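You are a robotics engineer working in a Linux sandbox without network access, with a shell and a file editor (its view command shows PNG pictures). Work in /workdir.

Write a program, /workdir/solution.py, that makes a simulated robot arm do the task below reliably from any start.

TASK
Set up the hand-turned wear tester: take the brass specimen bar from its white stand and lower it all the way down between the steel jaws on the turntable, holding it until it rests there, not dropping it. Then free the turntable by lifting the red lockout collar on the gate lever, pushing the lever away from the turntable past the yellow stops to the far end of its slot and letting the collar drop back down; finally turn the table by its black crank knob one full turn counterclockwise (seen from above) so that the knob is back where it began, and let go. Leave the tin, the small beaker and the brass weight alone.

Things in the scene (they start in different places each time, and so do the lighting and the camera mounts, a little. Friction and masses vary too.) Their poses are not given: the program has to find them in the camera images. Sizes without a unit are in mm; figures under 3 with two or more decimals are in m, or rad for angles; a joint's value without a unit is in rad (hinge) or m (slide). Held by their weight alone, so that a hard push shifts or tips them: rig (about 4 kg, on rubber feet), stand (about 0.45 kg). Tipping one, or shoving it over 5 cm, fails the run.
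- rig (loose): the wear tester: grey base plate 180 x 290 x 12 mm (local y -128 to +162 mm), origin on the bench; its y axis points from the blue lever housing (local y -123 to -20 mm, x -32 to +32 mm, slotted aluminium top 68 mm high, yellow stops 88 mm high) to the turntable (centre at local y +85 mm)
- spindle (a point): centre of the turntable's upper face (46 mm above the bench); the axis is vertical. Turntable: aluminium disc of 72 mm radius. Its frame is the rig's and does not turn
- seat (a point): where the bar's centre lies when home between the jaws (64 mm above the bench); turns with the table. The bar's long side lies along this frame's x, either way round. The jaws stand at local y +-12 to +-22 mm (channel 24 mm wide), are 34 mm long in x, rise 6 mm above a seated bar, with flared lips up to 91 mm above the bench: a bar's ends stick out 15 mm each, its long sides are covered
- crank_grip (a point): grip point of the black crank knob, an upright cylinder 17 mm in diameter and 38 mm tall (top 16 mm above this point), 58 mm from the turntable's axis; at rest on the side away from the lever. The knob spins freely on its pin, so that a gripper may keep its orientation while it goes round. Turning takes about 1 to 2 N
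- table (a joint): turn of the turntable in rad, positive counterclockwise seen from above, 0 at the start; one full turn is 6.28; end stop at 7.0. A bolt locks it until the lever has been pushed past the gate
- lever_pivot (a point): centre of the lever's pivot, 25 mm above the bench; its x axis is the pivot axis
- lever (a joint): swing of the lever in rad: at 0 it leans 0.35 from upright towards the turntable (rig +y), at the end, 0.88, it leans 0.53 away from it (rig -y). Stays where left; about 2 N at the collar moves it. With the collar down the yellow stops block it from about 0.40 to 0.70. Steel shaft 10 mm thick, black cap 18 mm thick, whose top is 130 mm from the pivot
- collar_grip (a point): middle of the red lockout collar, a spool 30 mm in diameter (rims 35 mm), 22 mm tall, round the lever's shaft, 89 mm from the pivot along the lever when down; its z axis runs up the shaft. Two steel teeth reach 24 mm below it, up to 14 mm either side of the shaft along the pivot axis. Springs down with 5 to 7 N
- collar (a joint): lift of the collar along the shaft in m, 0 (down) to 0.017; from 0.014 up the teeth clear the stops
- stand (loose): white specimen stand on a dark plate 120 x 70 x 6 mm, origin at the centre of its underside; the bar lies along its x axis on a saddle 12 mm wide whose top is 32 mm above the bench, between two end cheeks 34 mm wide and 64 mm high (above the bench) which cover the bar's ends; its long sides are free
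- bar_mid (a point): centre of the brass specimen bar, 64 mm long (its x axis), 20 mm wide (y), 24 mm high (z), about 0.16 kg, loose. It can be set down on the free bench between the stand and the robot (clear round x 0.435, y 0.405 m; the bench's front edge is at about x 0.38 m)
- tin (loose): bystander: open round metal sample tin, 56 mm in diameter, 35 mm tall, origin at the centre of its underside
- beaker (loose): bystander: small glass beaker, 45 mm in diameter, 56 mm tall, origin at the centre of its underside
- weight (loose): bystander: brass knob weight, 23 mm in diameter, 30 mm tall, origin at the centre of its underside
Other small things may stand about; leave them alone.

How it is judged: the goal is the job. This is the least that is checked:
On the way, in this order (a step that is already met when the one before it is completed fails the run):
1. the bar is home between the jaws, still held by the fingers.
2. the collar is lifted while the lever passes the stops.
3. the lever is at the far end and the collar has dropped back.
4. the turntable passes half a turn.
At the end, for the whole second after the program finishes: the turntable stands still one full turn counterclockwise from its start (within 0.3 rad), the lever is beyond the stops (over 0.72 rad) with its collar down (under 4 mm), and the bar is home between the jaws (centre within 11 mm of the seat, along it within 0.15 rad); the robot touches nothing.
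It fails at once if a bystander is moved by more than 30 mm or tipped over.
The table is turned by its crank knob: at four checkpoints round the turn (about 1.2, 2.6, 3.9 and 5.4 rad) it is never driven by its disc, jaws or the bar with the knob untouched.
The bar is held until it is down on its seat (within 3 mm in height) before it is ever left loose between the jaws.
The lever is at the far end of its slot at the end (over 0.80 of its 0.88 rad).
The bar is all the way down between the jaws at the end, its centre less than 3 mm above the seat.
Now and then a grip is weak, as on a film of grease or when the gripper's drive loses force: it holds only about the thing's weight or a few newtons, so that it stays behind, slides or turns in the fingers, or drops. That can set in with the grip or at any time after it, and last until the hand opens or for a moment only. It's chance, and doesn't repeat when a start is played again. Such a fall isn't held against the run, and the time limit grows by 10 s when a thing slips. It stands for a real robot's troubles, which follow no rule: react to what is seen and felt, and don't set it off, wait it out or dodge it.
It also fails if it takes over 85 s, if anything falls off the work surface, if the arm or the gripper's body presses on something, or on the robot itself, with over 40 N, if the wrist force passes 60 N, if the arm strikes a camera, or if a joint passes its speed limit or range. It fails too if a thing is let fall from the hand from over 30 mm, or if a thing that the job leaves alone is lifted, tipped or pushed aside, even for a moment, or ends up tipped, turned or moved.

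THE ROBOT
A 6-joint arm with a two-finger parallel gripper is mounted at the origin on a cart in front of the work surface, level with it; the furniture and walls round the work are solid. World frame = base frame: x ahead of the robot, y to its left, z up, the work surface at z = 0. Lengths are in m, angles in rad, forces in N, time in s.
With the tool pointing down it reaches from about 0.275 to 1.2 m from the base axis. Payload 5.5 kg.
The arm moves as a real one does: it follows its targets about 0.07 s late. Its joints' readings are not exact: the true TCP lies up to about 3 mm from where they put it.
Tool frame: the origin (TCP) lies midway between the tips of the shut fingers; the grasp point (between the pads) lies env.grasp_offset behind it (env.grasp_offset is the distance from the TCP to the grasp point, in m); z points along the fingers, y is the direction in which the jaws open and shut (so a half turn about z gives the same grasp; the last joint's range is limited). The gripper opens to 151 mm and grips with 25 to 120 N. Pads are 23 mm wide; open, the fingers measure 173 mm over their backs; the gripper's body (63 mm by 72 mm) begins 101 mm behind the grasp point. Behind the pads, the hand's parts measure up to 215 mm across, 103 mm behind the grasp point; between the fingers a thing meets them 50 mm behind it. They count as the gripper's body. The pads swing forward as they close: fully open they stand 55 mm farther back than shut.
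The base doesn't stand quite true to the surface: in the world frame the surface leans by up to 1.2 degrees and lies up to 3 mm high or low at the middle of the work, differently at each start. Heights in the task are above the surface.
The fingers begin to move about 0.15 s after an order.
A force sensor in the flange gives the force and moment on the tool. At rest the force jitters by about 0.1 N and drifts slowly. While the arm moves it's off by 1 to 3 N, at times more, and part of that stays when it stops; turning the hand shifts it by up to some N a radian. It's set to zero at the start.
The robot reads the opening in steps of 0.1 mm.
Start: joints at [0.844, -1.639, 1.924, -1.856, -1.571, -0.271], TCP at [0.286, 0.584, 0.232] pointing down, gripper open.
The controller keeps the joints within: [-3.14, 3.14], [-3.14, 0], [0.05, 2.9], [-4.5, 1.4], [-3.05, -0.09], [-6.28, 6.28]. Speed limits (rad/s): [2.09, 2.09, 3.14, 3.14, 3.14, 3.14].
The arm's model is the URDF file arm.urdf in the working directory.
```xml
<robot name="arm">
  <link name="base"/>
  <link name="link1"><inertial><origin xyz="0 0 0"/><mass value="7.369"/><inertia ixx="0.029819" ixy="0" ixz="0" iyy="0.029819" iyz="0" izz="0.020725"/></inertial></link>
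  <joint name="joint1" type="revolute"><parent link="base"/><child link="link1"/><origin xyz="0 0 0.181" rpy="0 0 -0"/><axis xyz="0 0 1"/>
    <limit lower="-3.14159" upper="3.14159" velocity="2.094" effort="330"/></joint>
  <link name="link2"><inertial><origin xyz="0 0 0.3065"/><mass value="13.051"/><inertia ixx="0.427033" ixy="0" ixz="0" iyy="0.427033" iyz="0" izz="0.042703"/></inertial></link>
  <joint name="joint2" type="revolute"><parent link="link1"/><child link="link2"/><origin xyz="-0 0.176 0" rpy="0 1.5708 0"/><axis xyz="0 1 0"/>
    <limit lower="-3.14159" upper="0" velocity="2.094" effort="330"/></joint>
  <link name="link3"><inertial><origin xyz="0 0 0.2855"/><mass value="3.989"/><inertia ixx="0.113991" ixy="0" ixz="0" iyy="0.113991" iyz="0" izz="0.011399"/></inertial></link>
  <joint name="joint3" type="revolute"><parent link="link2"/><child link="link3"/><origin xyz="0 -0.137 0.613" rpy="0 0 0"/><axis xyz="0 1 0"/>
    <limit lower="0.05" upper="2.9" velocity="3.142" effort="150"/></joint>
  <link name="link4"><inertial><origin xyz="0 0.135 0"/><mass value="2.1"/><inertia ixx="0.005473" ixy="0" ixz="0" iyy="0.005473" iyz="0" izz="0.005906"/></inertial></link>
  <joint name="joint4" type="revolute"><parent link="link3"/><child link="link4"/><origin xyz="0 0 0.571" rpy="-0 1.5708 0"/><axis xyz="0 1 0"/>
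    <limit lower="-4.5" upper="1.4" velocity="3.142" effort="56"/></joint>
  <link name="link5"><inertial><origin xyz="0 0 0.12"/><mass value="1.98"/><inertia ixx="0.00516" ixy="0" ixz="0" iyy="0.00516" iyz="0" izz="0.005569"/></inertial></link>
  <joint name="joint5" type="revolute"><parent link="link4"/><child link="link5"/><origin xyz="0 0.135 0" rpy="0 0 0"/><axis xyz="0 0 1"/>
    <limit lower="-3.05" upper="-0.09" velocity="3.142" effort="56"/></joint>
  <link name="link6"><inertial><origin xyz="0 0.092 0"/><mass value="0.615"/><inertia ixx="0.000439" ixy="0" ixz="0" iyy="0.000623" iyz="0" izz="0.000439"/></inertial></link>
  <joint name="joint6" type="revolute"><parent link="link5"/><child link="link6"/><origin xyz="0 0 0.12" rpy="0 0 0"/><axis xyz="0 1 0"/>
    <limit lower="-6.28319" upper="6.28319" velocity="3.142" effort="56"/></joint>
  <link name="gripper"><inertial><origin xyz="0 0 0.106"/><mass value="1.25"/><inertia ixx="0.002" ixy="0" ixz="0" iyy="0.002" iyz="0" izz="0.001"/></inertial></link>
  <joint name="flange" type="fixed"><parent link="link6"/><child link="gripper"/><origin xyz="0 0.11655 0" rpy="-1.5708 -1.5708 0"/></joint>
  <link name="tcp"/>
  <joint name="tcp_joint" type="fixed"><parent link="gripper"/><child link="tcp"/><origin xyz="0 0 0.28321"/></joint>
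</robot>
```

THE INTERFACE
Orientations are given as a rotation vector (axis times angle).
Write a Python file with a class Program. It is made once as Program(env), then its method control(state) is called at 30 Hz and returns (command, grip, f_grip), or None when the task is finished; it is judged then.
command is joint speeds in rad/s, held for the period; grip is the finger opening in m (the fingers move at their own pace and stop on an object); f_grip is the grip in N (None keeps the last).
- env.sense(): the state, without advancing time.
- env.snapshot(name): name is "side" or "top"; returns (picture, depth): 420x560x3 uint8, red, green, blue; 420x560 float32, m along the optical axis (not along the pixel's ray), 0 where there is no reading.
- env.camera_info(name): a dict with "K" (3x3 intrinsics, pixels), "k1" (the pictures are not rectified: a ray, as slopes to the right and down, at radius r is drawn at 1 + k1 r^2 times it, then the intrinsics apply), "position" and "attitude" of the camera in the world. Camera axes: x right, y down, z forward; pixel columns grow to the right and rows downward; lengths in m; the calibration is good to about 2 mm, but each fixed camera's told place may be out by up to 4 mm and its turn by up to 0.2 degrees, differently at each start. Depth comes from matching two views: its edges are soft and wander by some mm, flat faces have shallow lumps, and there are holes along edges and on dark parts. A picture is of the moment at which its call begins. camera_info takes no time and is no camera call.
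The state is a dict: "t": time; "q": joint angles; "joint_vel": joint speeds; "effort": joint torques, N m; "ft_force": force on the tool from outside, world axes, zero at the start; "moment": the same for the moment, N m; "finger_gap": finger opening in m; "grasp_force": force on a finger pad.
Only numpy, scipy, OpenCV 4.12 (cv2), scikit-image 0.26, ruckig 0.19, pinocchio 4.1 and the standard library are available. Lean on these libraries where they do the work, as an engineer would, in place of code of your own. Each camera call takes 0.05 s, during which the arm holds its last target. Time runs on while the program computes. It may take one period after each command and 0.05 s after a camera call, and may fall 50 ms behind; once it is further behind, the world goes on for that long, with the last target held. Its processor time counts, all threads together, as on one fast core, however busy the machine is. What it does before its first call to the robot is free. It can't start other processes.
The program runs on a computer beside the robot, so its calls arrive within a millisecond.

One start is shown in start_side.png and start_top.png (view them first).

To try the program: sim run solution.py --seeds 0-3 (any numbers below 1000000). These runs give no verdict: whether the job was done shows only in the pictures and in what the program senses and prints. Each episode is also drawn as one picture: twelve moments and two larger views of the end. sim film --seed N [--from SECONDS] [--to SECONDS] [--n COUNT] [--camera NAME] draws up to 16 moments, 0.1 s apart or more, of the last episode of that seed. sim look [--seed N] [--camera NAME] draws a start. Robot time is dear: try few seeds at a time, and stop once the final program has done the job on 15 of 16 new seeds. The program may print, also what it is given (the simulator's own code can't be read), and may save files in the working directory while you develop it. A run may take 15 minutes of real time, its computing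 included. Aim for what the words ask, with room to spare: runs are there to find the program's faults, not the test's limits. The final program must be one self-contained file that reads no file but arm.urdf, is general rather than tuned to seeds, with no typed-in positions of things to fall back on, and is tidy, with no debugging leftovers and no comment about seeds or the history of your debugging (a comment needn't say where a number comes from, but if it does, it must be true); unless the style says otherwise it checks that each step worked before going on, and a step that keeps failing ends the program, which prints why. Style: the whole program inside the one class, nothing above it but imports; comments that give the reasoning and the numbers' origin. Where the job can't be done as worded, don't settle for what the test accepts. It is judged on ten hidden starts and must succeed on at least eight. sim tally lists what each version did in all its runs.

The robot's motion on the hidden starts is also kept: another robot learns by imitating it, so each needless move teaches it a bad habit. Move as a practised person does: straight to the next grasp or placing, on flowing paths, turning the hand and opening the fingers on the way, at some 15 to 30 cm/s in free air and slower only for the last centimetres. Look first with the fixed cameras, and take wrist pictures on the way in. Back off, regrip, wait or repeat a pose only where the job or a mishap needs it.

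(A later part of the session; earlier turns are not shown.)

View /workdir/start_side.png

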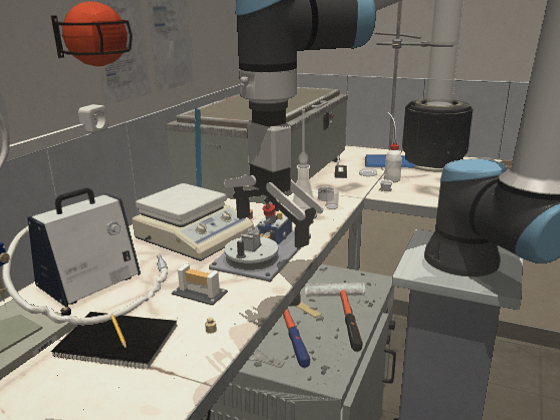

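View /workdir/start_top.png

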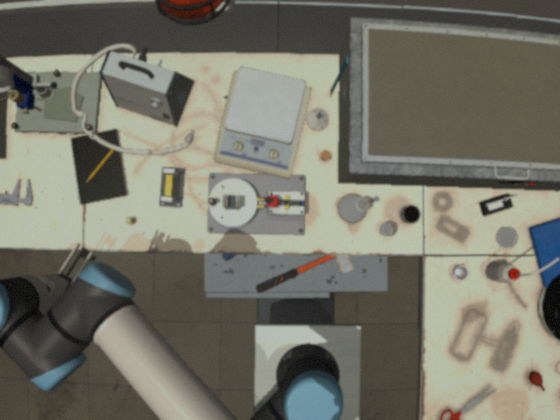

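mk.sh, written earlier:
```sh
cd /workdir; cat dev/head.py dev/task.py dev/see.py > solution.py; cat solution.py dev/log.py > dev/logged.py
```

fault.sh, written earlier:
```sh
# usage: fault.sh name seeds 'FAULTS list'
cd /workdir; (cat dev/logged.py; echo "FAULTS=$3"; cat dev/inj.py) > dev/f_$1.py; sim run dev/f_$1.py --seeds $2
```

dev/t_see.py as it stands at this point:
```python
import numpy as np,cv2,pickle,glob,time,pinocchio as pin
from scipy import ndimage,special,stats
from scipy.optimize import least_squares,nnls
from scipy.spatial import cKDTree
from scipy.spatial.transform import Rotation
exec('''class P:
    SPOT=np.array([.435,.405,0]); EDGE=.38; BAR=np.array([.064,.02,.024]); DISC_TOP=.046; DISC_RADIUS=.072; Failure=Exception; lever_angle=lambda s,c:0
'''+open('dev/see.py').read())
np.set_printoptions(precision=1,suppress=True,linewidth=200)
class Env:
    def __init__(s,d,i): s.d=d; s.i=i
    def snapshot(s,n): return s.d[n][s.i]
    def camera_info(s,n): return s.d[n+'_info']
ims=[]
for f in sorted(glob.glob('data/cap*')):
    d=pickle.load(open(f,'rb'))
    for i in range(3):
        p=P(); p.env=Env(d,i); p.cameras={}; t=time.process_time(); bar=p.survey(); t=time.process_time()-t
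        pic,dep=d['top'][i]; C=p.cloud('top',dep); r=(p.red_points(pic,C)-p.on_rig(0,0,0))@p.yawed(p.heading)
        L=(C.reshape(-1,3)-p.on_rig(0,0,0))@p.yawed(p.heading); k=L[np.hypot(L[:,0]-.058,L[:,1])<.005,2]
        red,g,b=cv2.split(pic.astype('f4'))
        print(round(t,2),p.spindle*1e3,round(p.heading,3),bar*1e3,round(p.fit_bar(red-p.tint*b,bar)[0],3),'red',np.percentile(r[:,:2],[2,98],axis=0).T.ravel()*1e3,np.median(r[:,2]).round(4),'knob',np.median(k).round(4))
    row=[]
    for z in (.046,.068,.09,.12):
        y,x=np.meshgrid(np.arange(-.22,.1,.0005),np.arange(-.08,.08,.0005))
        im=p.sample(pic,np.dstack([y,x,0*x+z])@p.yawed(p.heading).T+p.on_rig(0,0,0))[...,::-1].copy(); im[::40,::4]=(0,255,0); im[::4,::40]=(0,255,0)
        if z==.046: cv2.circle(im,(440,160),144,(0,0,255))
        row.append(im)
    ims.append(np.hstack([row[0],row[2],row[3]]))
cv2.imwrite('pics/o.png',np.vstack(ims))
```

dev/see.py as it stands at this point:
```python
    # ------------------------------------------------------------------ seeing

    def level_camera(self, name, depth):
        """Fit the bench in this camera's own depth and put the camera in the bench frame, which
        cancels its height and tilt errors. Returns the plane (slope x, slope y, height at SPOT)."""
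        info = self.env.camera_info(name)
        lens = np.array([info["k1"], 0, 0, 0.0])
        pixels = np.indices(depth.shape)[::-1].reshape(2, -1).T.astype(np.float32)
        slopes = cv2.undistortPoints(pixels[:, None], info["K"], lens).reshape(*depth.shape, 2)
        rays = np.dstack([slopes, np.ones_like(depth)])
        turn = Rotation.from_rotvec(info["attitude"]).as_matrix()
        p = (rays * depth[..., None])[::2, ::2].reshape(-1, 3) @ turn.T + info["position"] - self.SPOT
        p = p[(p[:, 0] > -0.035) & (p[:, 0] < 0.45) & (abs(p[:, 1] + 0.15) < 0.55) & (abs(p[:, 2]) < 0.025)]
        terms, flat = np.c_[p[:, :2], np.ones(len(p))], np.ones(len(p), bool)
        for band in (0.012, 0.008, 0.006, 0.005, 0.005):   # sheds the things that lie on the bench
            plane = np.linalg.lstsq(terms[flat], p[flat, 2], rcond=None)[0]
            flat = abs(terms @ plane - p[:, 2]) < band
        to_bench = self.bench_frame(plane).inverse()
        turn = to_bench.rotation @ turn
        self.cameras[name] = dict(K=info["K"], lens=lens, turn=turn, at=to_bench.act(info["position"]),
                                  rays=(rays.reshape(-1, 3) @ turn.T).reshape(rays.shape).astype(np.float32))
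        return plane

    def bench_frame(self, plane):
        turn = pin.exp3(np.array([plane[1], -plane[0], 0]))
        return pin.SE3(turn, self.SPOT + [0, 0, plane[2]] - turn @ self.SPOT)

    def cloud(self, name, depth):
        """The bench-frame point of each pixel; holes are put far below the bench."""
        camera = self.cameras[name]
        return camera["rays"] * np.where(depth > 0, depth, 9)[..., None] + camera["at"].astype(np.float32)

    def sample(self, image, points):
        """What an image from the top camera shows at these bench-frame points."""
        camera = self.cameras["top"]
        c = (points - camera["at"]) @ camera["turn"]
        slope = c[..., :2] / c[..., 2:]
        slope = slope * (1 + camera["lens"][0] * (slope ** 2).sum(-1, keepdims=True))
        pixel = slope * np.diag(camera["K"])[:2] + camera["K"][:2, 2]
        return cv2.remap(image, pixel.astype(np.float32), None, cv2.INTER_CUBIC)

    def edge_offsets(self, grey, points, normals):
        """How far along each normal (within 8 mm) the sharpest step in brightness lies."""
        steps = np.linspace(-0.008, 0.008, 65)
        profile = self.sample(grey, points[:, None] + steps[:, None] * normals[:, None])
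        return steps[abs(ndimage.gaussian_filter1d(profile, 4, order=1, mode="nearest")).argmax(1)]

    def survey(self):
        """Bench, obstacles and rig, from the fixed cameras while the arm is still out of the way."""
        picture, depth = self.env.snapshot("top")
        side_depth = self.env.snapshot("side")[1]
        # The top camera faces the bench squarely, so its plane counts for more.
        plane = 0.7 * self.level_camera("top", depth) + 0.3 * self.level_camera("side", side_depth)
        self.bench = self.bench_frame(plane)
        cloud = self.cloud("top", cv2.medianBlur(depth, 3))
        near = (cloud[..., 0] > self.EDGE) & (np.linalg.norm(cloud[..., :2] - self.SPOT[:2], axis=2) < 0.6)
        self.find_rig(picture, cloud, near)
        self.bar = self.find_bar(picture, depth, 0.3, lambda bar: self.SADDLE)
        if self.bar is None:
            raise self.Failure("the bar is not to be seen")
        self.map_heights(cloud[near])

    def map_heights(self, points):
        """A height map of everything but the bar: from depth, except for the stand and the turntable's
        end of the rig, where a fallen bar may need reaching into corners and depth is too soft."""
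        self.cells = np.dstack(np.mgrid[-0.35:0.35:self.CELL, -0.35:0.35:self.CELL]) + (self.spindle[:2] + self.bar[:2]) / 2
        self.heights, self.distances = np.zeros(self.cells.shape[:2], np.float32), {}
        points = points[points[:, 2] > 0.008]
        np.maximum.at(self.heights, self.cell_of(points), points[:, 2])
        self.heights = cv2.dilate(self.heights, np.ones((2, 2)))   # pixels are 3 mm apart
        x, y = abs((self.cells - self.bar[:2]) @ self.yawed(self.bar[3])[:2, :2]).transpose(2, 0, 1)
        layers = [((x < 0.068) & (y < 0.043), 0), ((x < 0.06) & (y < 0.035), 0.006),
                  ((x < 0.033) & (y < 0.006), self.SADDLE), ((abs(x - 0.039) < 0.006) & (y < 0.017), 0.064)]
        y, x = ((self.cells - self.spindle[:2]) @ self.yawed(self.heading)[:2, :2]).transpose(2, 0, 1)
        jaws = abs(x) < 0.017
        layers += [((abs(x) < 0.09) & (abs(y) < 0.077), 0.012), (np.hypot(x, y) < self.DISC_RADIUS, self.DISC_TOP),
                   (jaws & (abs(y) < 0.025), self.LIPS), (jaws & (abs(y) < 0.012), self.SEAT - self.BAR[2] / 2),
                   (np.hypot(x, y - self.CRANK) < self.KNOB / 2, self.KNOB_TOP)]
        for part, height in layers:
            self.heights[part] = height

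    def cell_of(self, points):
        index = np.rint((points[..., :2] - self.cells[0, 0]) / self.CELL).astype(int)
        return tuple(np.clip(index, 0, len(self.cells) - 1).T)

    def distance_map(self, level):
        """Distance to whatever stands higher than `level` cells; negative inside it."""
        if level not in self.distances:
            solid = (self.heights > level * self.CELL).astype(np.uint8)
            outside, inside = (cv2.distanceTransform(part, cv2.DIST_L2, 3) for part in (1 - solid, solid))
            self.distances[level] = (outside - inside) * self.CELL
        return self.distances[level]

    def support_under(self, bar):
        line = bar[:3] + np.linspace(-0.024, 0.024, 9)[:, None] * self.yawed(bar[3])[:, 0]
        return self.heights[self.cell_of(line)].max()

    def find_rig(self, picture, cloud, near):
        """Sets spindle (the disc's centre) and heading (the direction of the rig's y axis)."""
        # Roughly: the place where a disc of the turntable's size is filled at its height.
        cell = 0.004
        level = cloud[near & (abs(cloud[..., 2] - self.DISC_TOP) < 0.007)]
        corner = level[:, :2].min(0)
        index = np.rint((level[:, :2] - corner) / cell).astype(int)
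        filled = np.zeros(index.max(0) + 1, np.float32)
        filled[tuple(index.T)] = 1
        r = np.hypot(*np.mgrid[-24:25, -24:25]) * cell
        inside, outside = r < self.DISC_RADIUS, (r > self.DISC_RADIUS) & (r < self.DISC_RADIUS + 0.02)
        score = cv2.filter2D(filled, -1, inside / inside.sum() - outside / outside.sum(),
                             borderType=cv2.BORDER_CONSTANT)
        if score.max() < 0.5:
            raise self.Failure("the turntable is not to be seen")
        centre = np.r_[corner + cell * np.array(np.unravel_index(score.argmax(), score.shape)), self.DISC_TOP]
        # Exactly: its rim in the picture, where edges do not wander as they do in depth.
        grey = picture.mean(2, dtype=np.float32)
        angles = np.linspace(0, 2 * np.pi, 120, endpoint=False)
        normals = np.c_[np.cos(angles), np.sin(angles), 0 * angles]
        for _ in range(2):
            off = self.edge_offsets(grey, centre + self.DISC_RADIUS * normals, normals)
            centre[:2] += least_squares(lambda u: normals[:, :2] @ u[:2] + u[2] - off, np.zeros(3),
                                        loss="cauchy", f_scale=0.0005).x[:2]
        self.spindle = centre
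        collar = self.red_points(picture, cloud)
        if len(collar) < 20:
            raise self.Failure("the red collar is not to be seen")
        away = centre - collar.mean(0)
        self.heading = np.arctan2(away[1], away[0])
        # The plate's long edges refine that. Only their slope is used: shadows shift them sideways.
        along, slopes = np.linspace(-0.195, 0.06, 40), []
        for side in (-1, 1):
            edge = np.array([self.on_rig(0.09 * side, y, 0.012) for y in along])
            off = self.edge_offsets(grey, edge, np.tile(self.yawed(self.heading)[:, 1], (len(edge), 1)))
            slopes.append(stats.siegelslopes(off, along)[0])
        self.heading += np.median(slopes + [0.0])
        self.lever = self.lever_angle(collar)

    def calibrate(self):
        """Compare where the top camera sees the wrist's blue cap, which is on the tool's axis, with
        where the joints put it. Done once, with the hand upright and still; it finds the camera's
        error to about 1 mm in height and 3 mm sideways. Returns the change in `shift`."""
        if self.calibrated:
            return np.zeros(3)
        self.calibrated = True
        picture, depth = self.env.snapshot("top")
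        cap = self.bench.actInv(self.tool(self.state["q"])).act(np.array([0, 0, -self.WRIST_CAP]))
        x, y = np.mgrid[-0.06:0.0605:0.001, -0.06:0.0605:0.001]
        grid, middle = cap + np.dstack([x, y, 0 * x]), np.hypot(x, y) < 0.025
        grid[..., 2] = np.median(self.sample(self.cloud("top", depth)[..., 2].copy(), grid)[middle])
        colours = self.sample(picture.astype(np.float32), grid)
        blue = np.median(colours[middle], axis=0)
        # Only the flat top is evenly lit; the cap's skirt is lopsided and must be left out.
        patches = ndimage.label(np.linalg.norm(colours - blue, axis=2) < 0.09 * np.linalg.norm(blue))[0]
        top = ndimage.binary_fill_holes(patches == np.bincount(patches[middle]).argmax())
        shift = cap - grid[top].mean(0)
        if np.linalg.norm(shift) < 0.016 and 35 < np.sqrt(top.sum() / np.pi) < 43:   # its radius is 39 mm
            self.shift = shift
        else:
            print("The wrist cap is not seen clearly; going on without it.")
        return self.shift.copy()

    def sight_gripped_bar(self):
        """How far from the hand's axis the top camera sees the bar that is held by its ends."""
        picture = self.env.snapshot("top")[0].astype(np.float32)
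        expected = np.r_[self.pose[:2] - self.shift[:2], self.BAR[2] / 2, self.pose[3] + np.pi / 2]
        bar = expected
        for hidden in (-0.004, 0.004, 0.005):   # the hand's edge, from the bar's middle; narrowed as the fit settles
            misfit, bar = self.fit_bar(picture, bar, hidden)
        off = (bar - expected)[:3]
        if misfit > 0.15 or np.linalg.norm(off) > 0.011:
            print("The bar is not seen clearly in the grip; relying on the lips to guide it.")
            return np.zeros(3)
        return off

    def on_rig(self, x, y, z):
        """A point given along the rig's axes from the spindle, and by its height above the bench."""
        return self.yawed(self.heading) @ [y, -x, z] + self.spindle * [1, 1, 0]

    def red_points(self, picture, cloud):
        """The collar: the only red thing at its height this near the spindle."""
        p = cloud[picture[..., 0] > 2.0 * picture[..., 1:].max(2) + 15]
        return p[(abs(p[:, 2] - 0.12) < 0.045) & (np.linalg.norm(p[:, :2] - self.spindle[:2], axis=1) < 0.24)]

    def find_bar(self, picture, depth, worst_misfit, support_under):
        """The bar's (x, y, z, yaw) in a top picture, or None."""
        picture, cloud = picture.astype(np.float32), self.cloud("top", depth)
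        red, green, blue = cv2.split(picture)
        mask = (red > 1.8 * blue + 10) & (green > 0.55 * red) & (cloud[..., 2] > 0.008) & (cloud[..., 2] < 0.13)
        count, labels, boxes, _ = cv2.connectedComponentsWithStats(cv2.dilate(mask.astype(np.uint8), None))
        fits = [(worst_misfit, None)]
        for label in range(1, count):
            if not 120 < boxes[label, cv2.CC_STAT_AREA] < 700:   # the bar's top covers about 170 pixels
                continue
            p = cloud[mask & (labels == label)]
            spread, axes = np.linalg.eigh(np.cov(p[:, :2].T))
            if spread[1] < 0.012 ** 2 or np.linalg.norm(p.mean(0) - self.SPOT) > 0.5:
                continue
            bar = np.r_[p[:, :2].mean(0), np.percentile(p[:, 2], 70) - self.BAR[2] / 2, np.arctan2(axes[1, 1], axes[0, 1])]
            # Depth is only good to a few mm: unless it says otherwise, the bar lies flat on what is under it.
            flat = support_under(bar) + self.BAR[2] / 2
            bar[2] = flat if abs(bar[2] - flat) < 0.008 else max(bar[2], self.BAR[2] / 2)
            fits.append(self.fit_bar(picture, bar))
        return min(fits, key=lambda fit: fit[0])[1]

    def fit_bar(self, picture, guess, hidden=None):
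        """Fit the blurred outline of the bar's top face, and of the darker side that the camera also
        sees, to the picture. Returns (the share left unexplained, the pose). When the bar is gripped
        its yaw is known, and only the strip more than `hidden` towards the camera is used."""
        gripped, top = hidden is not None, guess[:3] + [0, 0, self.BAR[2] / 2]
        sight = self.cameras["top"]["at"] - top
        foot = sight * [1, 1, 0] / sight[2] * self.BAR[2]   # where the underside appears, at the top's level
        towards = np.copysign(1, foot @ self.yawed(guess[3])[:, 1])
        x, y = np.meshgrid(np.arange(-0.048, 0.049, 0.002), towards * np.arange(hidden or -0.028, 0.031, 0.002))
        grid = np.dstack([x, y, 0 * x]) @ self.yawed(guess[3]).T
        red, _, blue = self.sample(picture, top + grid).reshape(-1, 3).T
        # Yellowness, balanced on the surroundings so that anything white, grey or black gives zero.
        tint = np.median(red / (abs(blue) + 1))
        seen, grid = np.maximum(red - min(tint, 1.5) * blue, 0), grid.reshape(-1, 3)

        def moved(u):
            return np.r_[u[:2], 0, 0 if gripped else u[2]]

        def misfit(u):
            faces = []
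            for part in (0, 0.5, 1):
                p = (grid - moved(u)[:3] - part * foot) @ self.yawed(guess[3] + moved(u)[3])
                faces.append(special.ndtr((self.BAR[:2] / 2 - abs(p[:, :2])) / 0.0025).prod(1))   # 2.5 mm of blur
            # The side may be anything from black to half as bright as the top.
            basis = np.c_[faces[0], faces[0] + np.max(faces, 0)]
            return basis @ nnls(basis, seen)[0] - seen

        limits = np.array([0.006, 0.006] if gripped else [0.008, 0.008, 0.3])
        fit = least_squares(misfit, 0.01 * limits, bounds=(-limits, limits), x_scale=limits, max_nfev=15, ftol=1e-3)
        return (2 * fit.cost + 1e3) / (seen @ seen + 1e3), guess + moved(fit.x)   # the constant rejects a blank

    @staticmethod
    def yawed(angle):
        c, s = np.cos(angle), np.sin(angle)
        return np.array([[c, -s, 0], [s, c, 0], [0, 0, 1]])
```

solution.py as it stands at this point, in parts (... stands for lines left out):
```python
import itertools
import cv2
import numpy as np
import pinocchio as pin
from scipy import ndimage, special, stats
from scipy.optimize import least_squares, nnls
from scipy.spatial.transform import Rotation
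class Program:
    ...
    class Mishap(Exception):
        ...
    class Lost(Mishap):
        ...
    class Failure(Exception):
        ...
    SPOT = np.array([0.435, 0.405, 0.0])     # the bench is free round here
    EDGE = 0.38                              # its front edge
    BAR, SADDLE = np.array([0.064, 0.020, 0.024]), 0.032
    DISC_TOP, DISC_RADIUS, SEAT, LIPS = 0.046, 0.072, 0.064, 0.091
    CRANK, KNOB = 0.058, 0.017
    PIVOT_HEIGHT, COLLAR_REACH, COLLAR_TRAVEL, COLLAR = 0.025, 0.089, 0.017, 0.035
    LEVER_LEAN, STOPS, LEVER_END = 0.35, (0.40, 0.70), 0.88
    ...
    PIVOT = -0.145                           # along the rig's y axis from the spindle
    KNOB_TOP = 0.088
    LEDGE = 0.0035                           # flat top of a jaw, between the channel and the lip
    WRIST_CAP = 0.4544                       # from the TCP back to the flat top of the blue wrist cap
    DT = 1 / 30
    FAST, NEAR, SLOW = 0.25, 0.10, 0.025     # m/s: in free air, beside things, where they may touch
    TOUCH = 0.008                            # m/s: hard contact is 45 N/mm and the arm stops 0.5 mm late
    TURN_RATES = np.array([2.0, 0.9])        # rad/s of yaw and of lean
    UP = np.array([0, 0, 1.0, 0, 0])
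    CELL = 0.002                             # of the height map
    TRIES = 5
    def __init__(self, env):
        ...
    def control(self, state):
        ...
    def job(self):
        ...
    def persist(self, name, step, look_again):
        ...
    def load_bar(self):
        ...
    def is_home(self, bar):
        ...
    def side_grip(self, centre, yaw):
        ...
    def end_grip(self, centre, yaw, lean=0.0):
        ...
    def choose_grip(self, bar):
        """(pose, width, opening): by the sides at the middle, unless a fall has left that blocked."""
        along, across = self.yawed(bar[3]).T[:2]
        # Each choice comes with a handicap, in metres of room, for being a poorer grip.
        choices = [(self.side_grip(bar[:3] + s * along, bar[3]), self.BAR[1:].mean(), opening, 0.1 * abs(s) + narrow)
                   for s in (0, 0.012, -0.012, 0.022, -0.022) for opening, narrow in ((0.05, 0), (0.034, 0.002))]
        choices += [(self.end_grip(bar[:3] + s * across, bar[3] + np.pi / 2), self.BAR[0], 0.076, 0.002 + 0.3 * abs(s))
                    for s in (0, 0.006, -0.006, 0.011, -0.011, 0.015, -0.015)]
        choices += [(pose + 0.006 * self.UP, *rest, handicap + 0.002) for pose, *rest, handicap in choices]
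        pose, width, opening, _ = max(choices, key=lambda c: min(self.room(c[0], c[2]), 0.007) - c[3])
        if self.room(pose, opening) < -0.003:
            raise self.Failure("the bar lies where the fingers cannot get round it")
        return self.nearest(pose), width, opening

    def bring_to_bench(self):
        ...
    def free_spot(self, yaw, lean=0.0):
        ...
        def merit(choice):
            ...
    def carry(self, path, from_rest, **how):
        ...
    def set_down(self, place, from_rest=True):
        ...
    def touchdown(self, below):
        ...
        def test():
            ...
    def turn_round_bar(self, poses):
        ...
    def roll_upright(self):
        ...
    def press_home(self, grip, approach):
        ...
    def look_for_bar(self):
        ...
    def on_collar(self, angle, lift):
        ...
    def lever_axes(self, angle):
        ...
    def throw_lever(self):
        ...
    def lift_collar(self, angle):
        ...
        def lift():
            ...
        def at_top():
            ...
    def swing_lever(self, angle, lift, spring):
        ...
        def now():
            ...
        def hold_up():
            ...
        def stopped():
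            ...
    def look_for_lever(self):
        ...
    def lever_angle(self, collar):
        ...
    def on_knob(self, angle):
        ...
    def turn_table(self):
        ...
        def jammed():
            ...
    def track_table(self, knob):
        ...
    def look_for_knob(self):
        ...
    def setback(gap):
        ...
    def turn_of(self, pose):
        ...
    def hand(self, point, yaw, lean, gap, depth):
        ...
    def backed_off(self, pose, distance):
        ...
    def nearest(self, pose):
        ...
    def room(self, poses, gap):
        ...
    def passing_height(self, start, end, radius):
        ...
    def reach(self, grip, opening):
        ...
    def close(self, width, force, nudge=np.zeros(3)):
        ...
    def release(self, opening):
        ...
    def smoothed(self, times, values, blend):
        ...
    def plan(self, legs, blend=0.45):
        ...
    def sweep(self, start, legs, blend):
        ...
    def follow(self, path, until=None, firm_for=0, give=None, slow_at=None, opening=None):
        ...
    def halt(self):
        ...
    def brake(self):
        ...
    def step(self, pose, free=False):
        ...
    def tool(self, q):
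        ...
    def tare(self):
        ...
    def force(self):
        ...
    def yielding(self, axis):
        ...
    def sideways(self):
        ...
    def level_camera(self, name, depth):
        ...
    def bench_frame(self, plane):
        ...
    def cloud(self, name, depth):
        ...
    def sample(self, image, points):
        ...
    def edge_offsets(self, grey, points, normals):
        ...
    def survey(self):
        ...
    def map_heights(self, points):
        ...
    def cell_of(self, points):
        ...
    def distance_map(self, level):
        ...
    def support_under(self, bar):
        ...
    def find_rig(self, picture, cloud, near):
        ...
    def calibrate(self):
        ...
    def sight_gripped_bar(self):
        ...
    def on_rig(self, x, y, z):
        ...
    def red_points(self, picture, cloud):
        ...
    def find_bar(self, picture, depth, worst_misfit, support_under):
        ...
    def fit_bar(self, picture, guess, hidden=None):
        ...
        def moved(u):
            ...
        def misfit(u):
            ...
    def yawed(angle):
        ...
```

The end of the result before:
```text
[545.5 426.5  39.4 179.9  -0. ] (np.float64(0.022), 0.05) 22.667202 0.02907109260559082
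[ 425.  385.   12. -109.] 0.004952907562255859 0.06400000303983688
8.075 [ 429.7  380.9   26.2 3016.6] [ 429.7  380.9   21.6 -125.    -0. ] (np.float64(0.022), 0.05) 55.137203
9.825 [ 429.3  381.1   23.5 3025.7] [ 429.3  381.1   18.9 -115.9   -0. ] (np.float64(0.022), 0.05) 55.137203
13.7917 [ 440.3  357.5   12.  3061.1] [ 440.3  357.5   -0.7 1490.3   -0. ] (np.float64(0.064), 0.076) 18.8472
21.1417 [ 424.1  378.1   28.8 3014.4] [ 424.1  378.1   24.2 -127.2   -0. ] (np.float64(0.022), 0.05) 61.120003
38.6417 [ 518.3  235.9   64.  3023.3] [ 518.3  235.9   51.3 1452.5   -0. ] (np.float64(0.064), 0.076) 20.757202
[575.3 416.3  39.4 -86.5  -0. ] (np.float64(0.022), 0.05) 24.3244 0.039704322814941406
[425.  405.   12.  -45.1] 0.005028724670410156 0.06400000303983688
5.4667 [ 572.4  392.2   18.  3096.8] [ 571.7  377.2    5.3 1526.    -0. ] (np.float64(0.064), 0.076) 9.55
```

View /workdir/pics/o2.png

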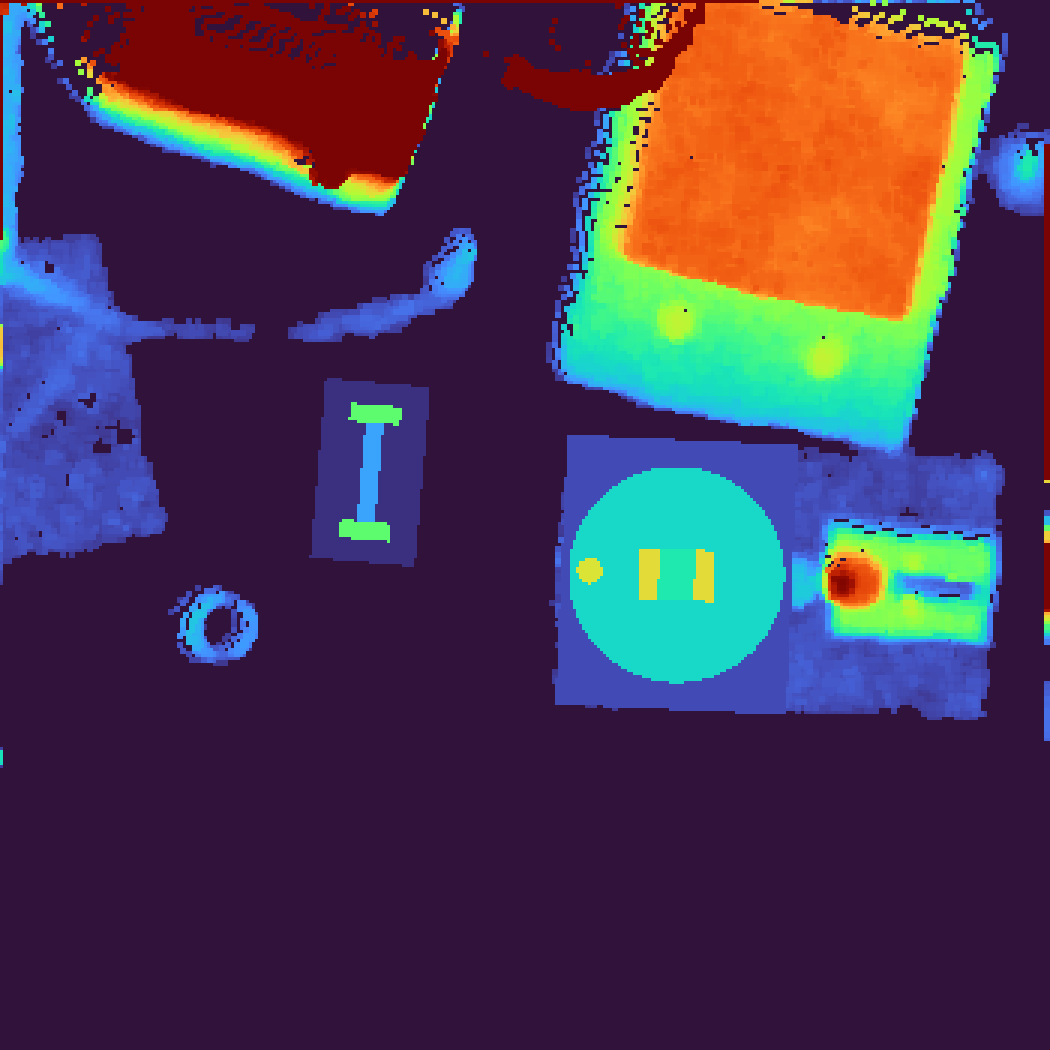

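```bash
cd /workdir; python3 - <<'E'
exec(open('dev/ed.py').read())
s=open('dev/see.py').read()
s=sub(s,"points = points[points[:, 2] > 0.008]","points = points[(points[:, 2] > 0.008) & (abs(points[:, :2] - self.cells.mean((0, 1))).max(1) < 0.35)]")
open('dev/see.py','w').write(s)
t=open('dev/task.py').read(); t=sub(t,"c[2]), 0.007)","c[2]), 0.0055)"); open('dev/task.py','w').write(t)
E
sh dev/mk.sh
sh dev/fault.sh a 5 "[(lambda s,w:'press_home/carry' in w and s.pose[2]<.085 and s.pose[1]<.26 and s.velocity[2]<0,'open',8),(lambda s,w:'swing' in w and abs(s.pose[4])<.2,'weak',3),(lambda s,w:w=='turn_table/follow' and s.table>2,'weak',3),(lambda s,w:w=='turn_table/follow' and s.table>3.3,'open',12)]" &
sh dev/fault.sh b 6 "[(lambda s,w:'set_down/carry' in w and s.pose[2]>.075,'open',8),(lambda s,w:'lift_collar' in w,'open',10),(lambda s,w:'swing' in w and abs(s.pose[4])<.68,'open',4)]" &
sh dev/fault.sh c 8 "[(lambda s,w:'press_home/carry' in w and s.pose[2]>.105,'open',8)]"; wait
```

```text
seed 5: ran (42.58 s, 0.17 s of it while the program computed)
  peaks (forces smoothed over 0.04 s; joint_speed as a share of its limit): {'wrist_N': 21.33, 'joint_speed': 0.63}
  printed:
    376291
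    INJECT 0 open 10.0 [0.52  0.232 0.084 1.466 0.   ]
    10.5 s, loading the bar: it slipped out of the fingers.
    INJECT 1 weak 22.83 [0.506 0.059 0.117 1.466 0.198]
    22.9 s, throwing the lever: the grip went weak.
    INJECT 2 weak 32.12 [0.468 0.209 0.067 1.466 0.   ]
    32.2 s, turning the table: the grip went weak.
    INJECT 3 open 35.05 [0.528 0.178 0.067 1.466 0.   ]
    35.3 s, turning the table: the grip went weak.
    Done in 41.2 s.
    shift [ 1.2 -0.4  3.5] lever 0.88 spindle [0.522 0.232 0.046] 1.47
seed 6: ran (38.28 s, 0.26 s of it while the program computed)
  peaks (forces smoothed over 0.04 s; joint_speed as a share of its limit): {'wrist_N': 16.74, 'joint_speed': 0.63}
  printed:
    940822
    INJECT 0 open 3.93 [ 0.575  0.419  0.077 -0.086  0.   ]
    4.7 s, loading the bar: it slipped out of the fingers.
    13.1 s, loading the bar: the grip went weak.
    INJECT 1 open 20.39 [0.498 0.084 0.1   1.526 0.697]
    20.6 s, throwing the lever: the grip went weak.
    INJECT 2 open 23.36 [0.499 0.087 0.118 1.526 0.673]
    23.6 s, throwing the lever: the grip went weak.
    Done in 36.9 s.
    shift [-2.9  4.   1.2] lever 0.88 spindle [0.507 0.212 0.046] 1.53
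seed 5 drawn, picture: /workdir/pics/film_24_5.png
1 run
seed 8: ran (43.02 s, 0.23 s of it while the program computed)
  peaks (forces smoothed over 0.04 s; joint_speed as a share of its limit): {'wrist_N': 16.76, 'joint_speed': 0.76}
  printed:
    024693
    INJECT 0 open 8.97 [0.442 0.36  0.109 1.683 0.   ]
    9.7 s, loading the bar: it slipped out of the fingers.
    The bar is not seen clearly in the grip; relying on the lips to guide it.
    Done in 41.6 s.
    shift [-0.2  0.8  0. ] lever 0.88 spindle [0.481 0.238 0.046] 1.68
seed 6 drawn, picture: /workdir/pics/film_23_6.png
1 run
seed 8 drawn, picture: /workdir/pics/film_25_8.png
1 run
```

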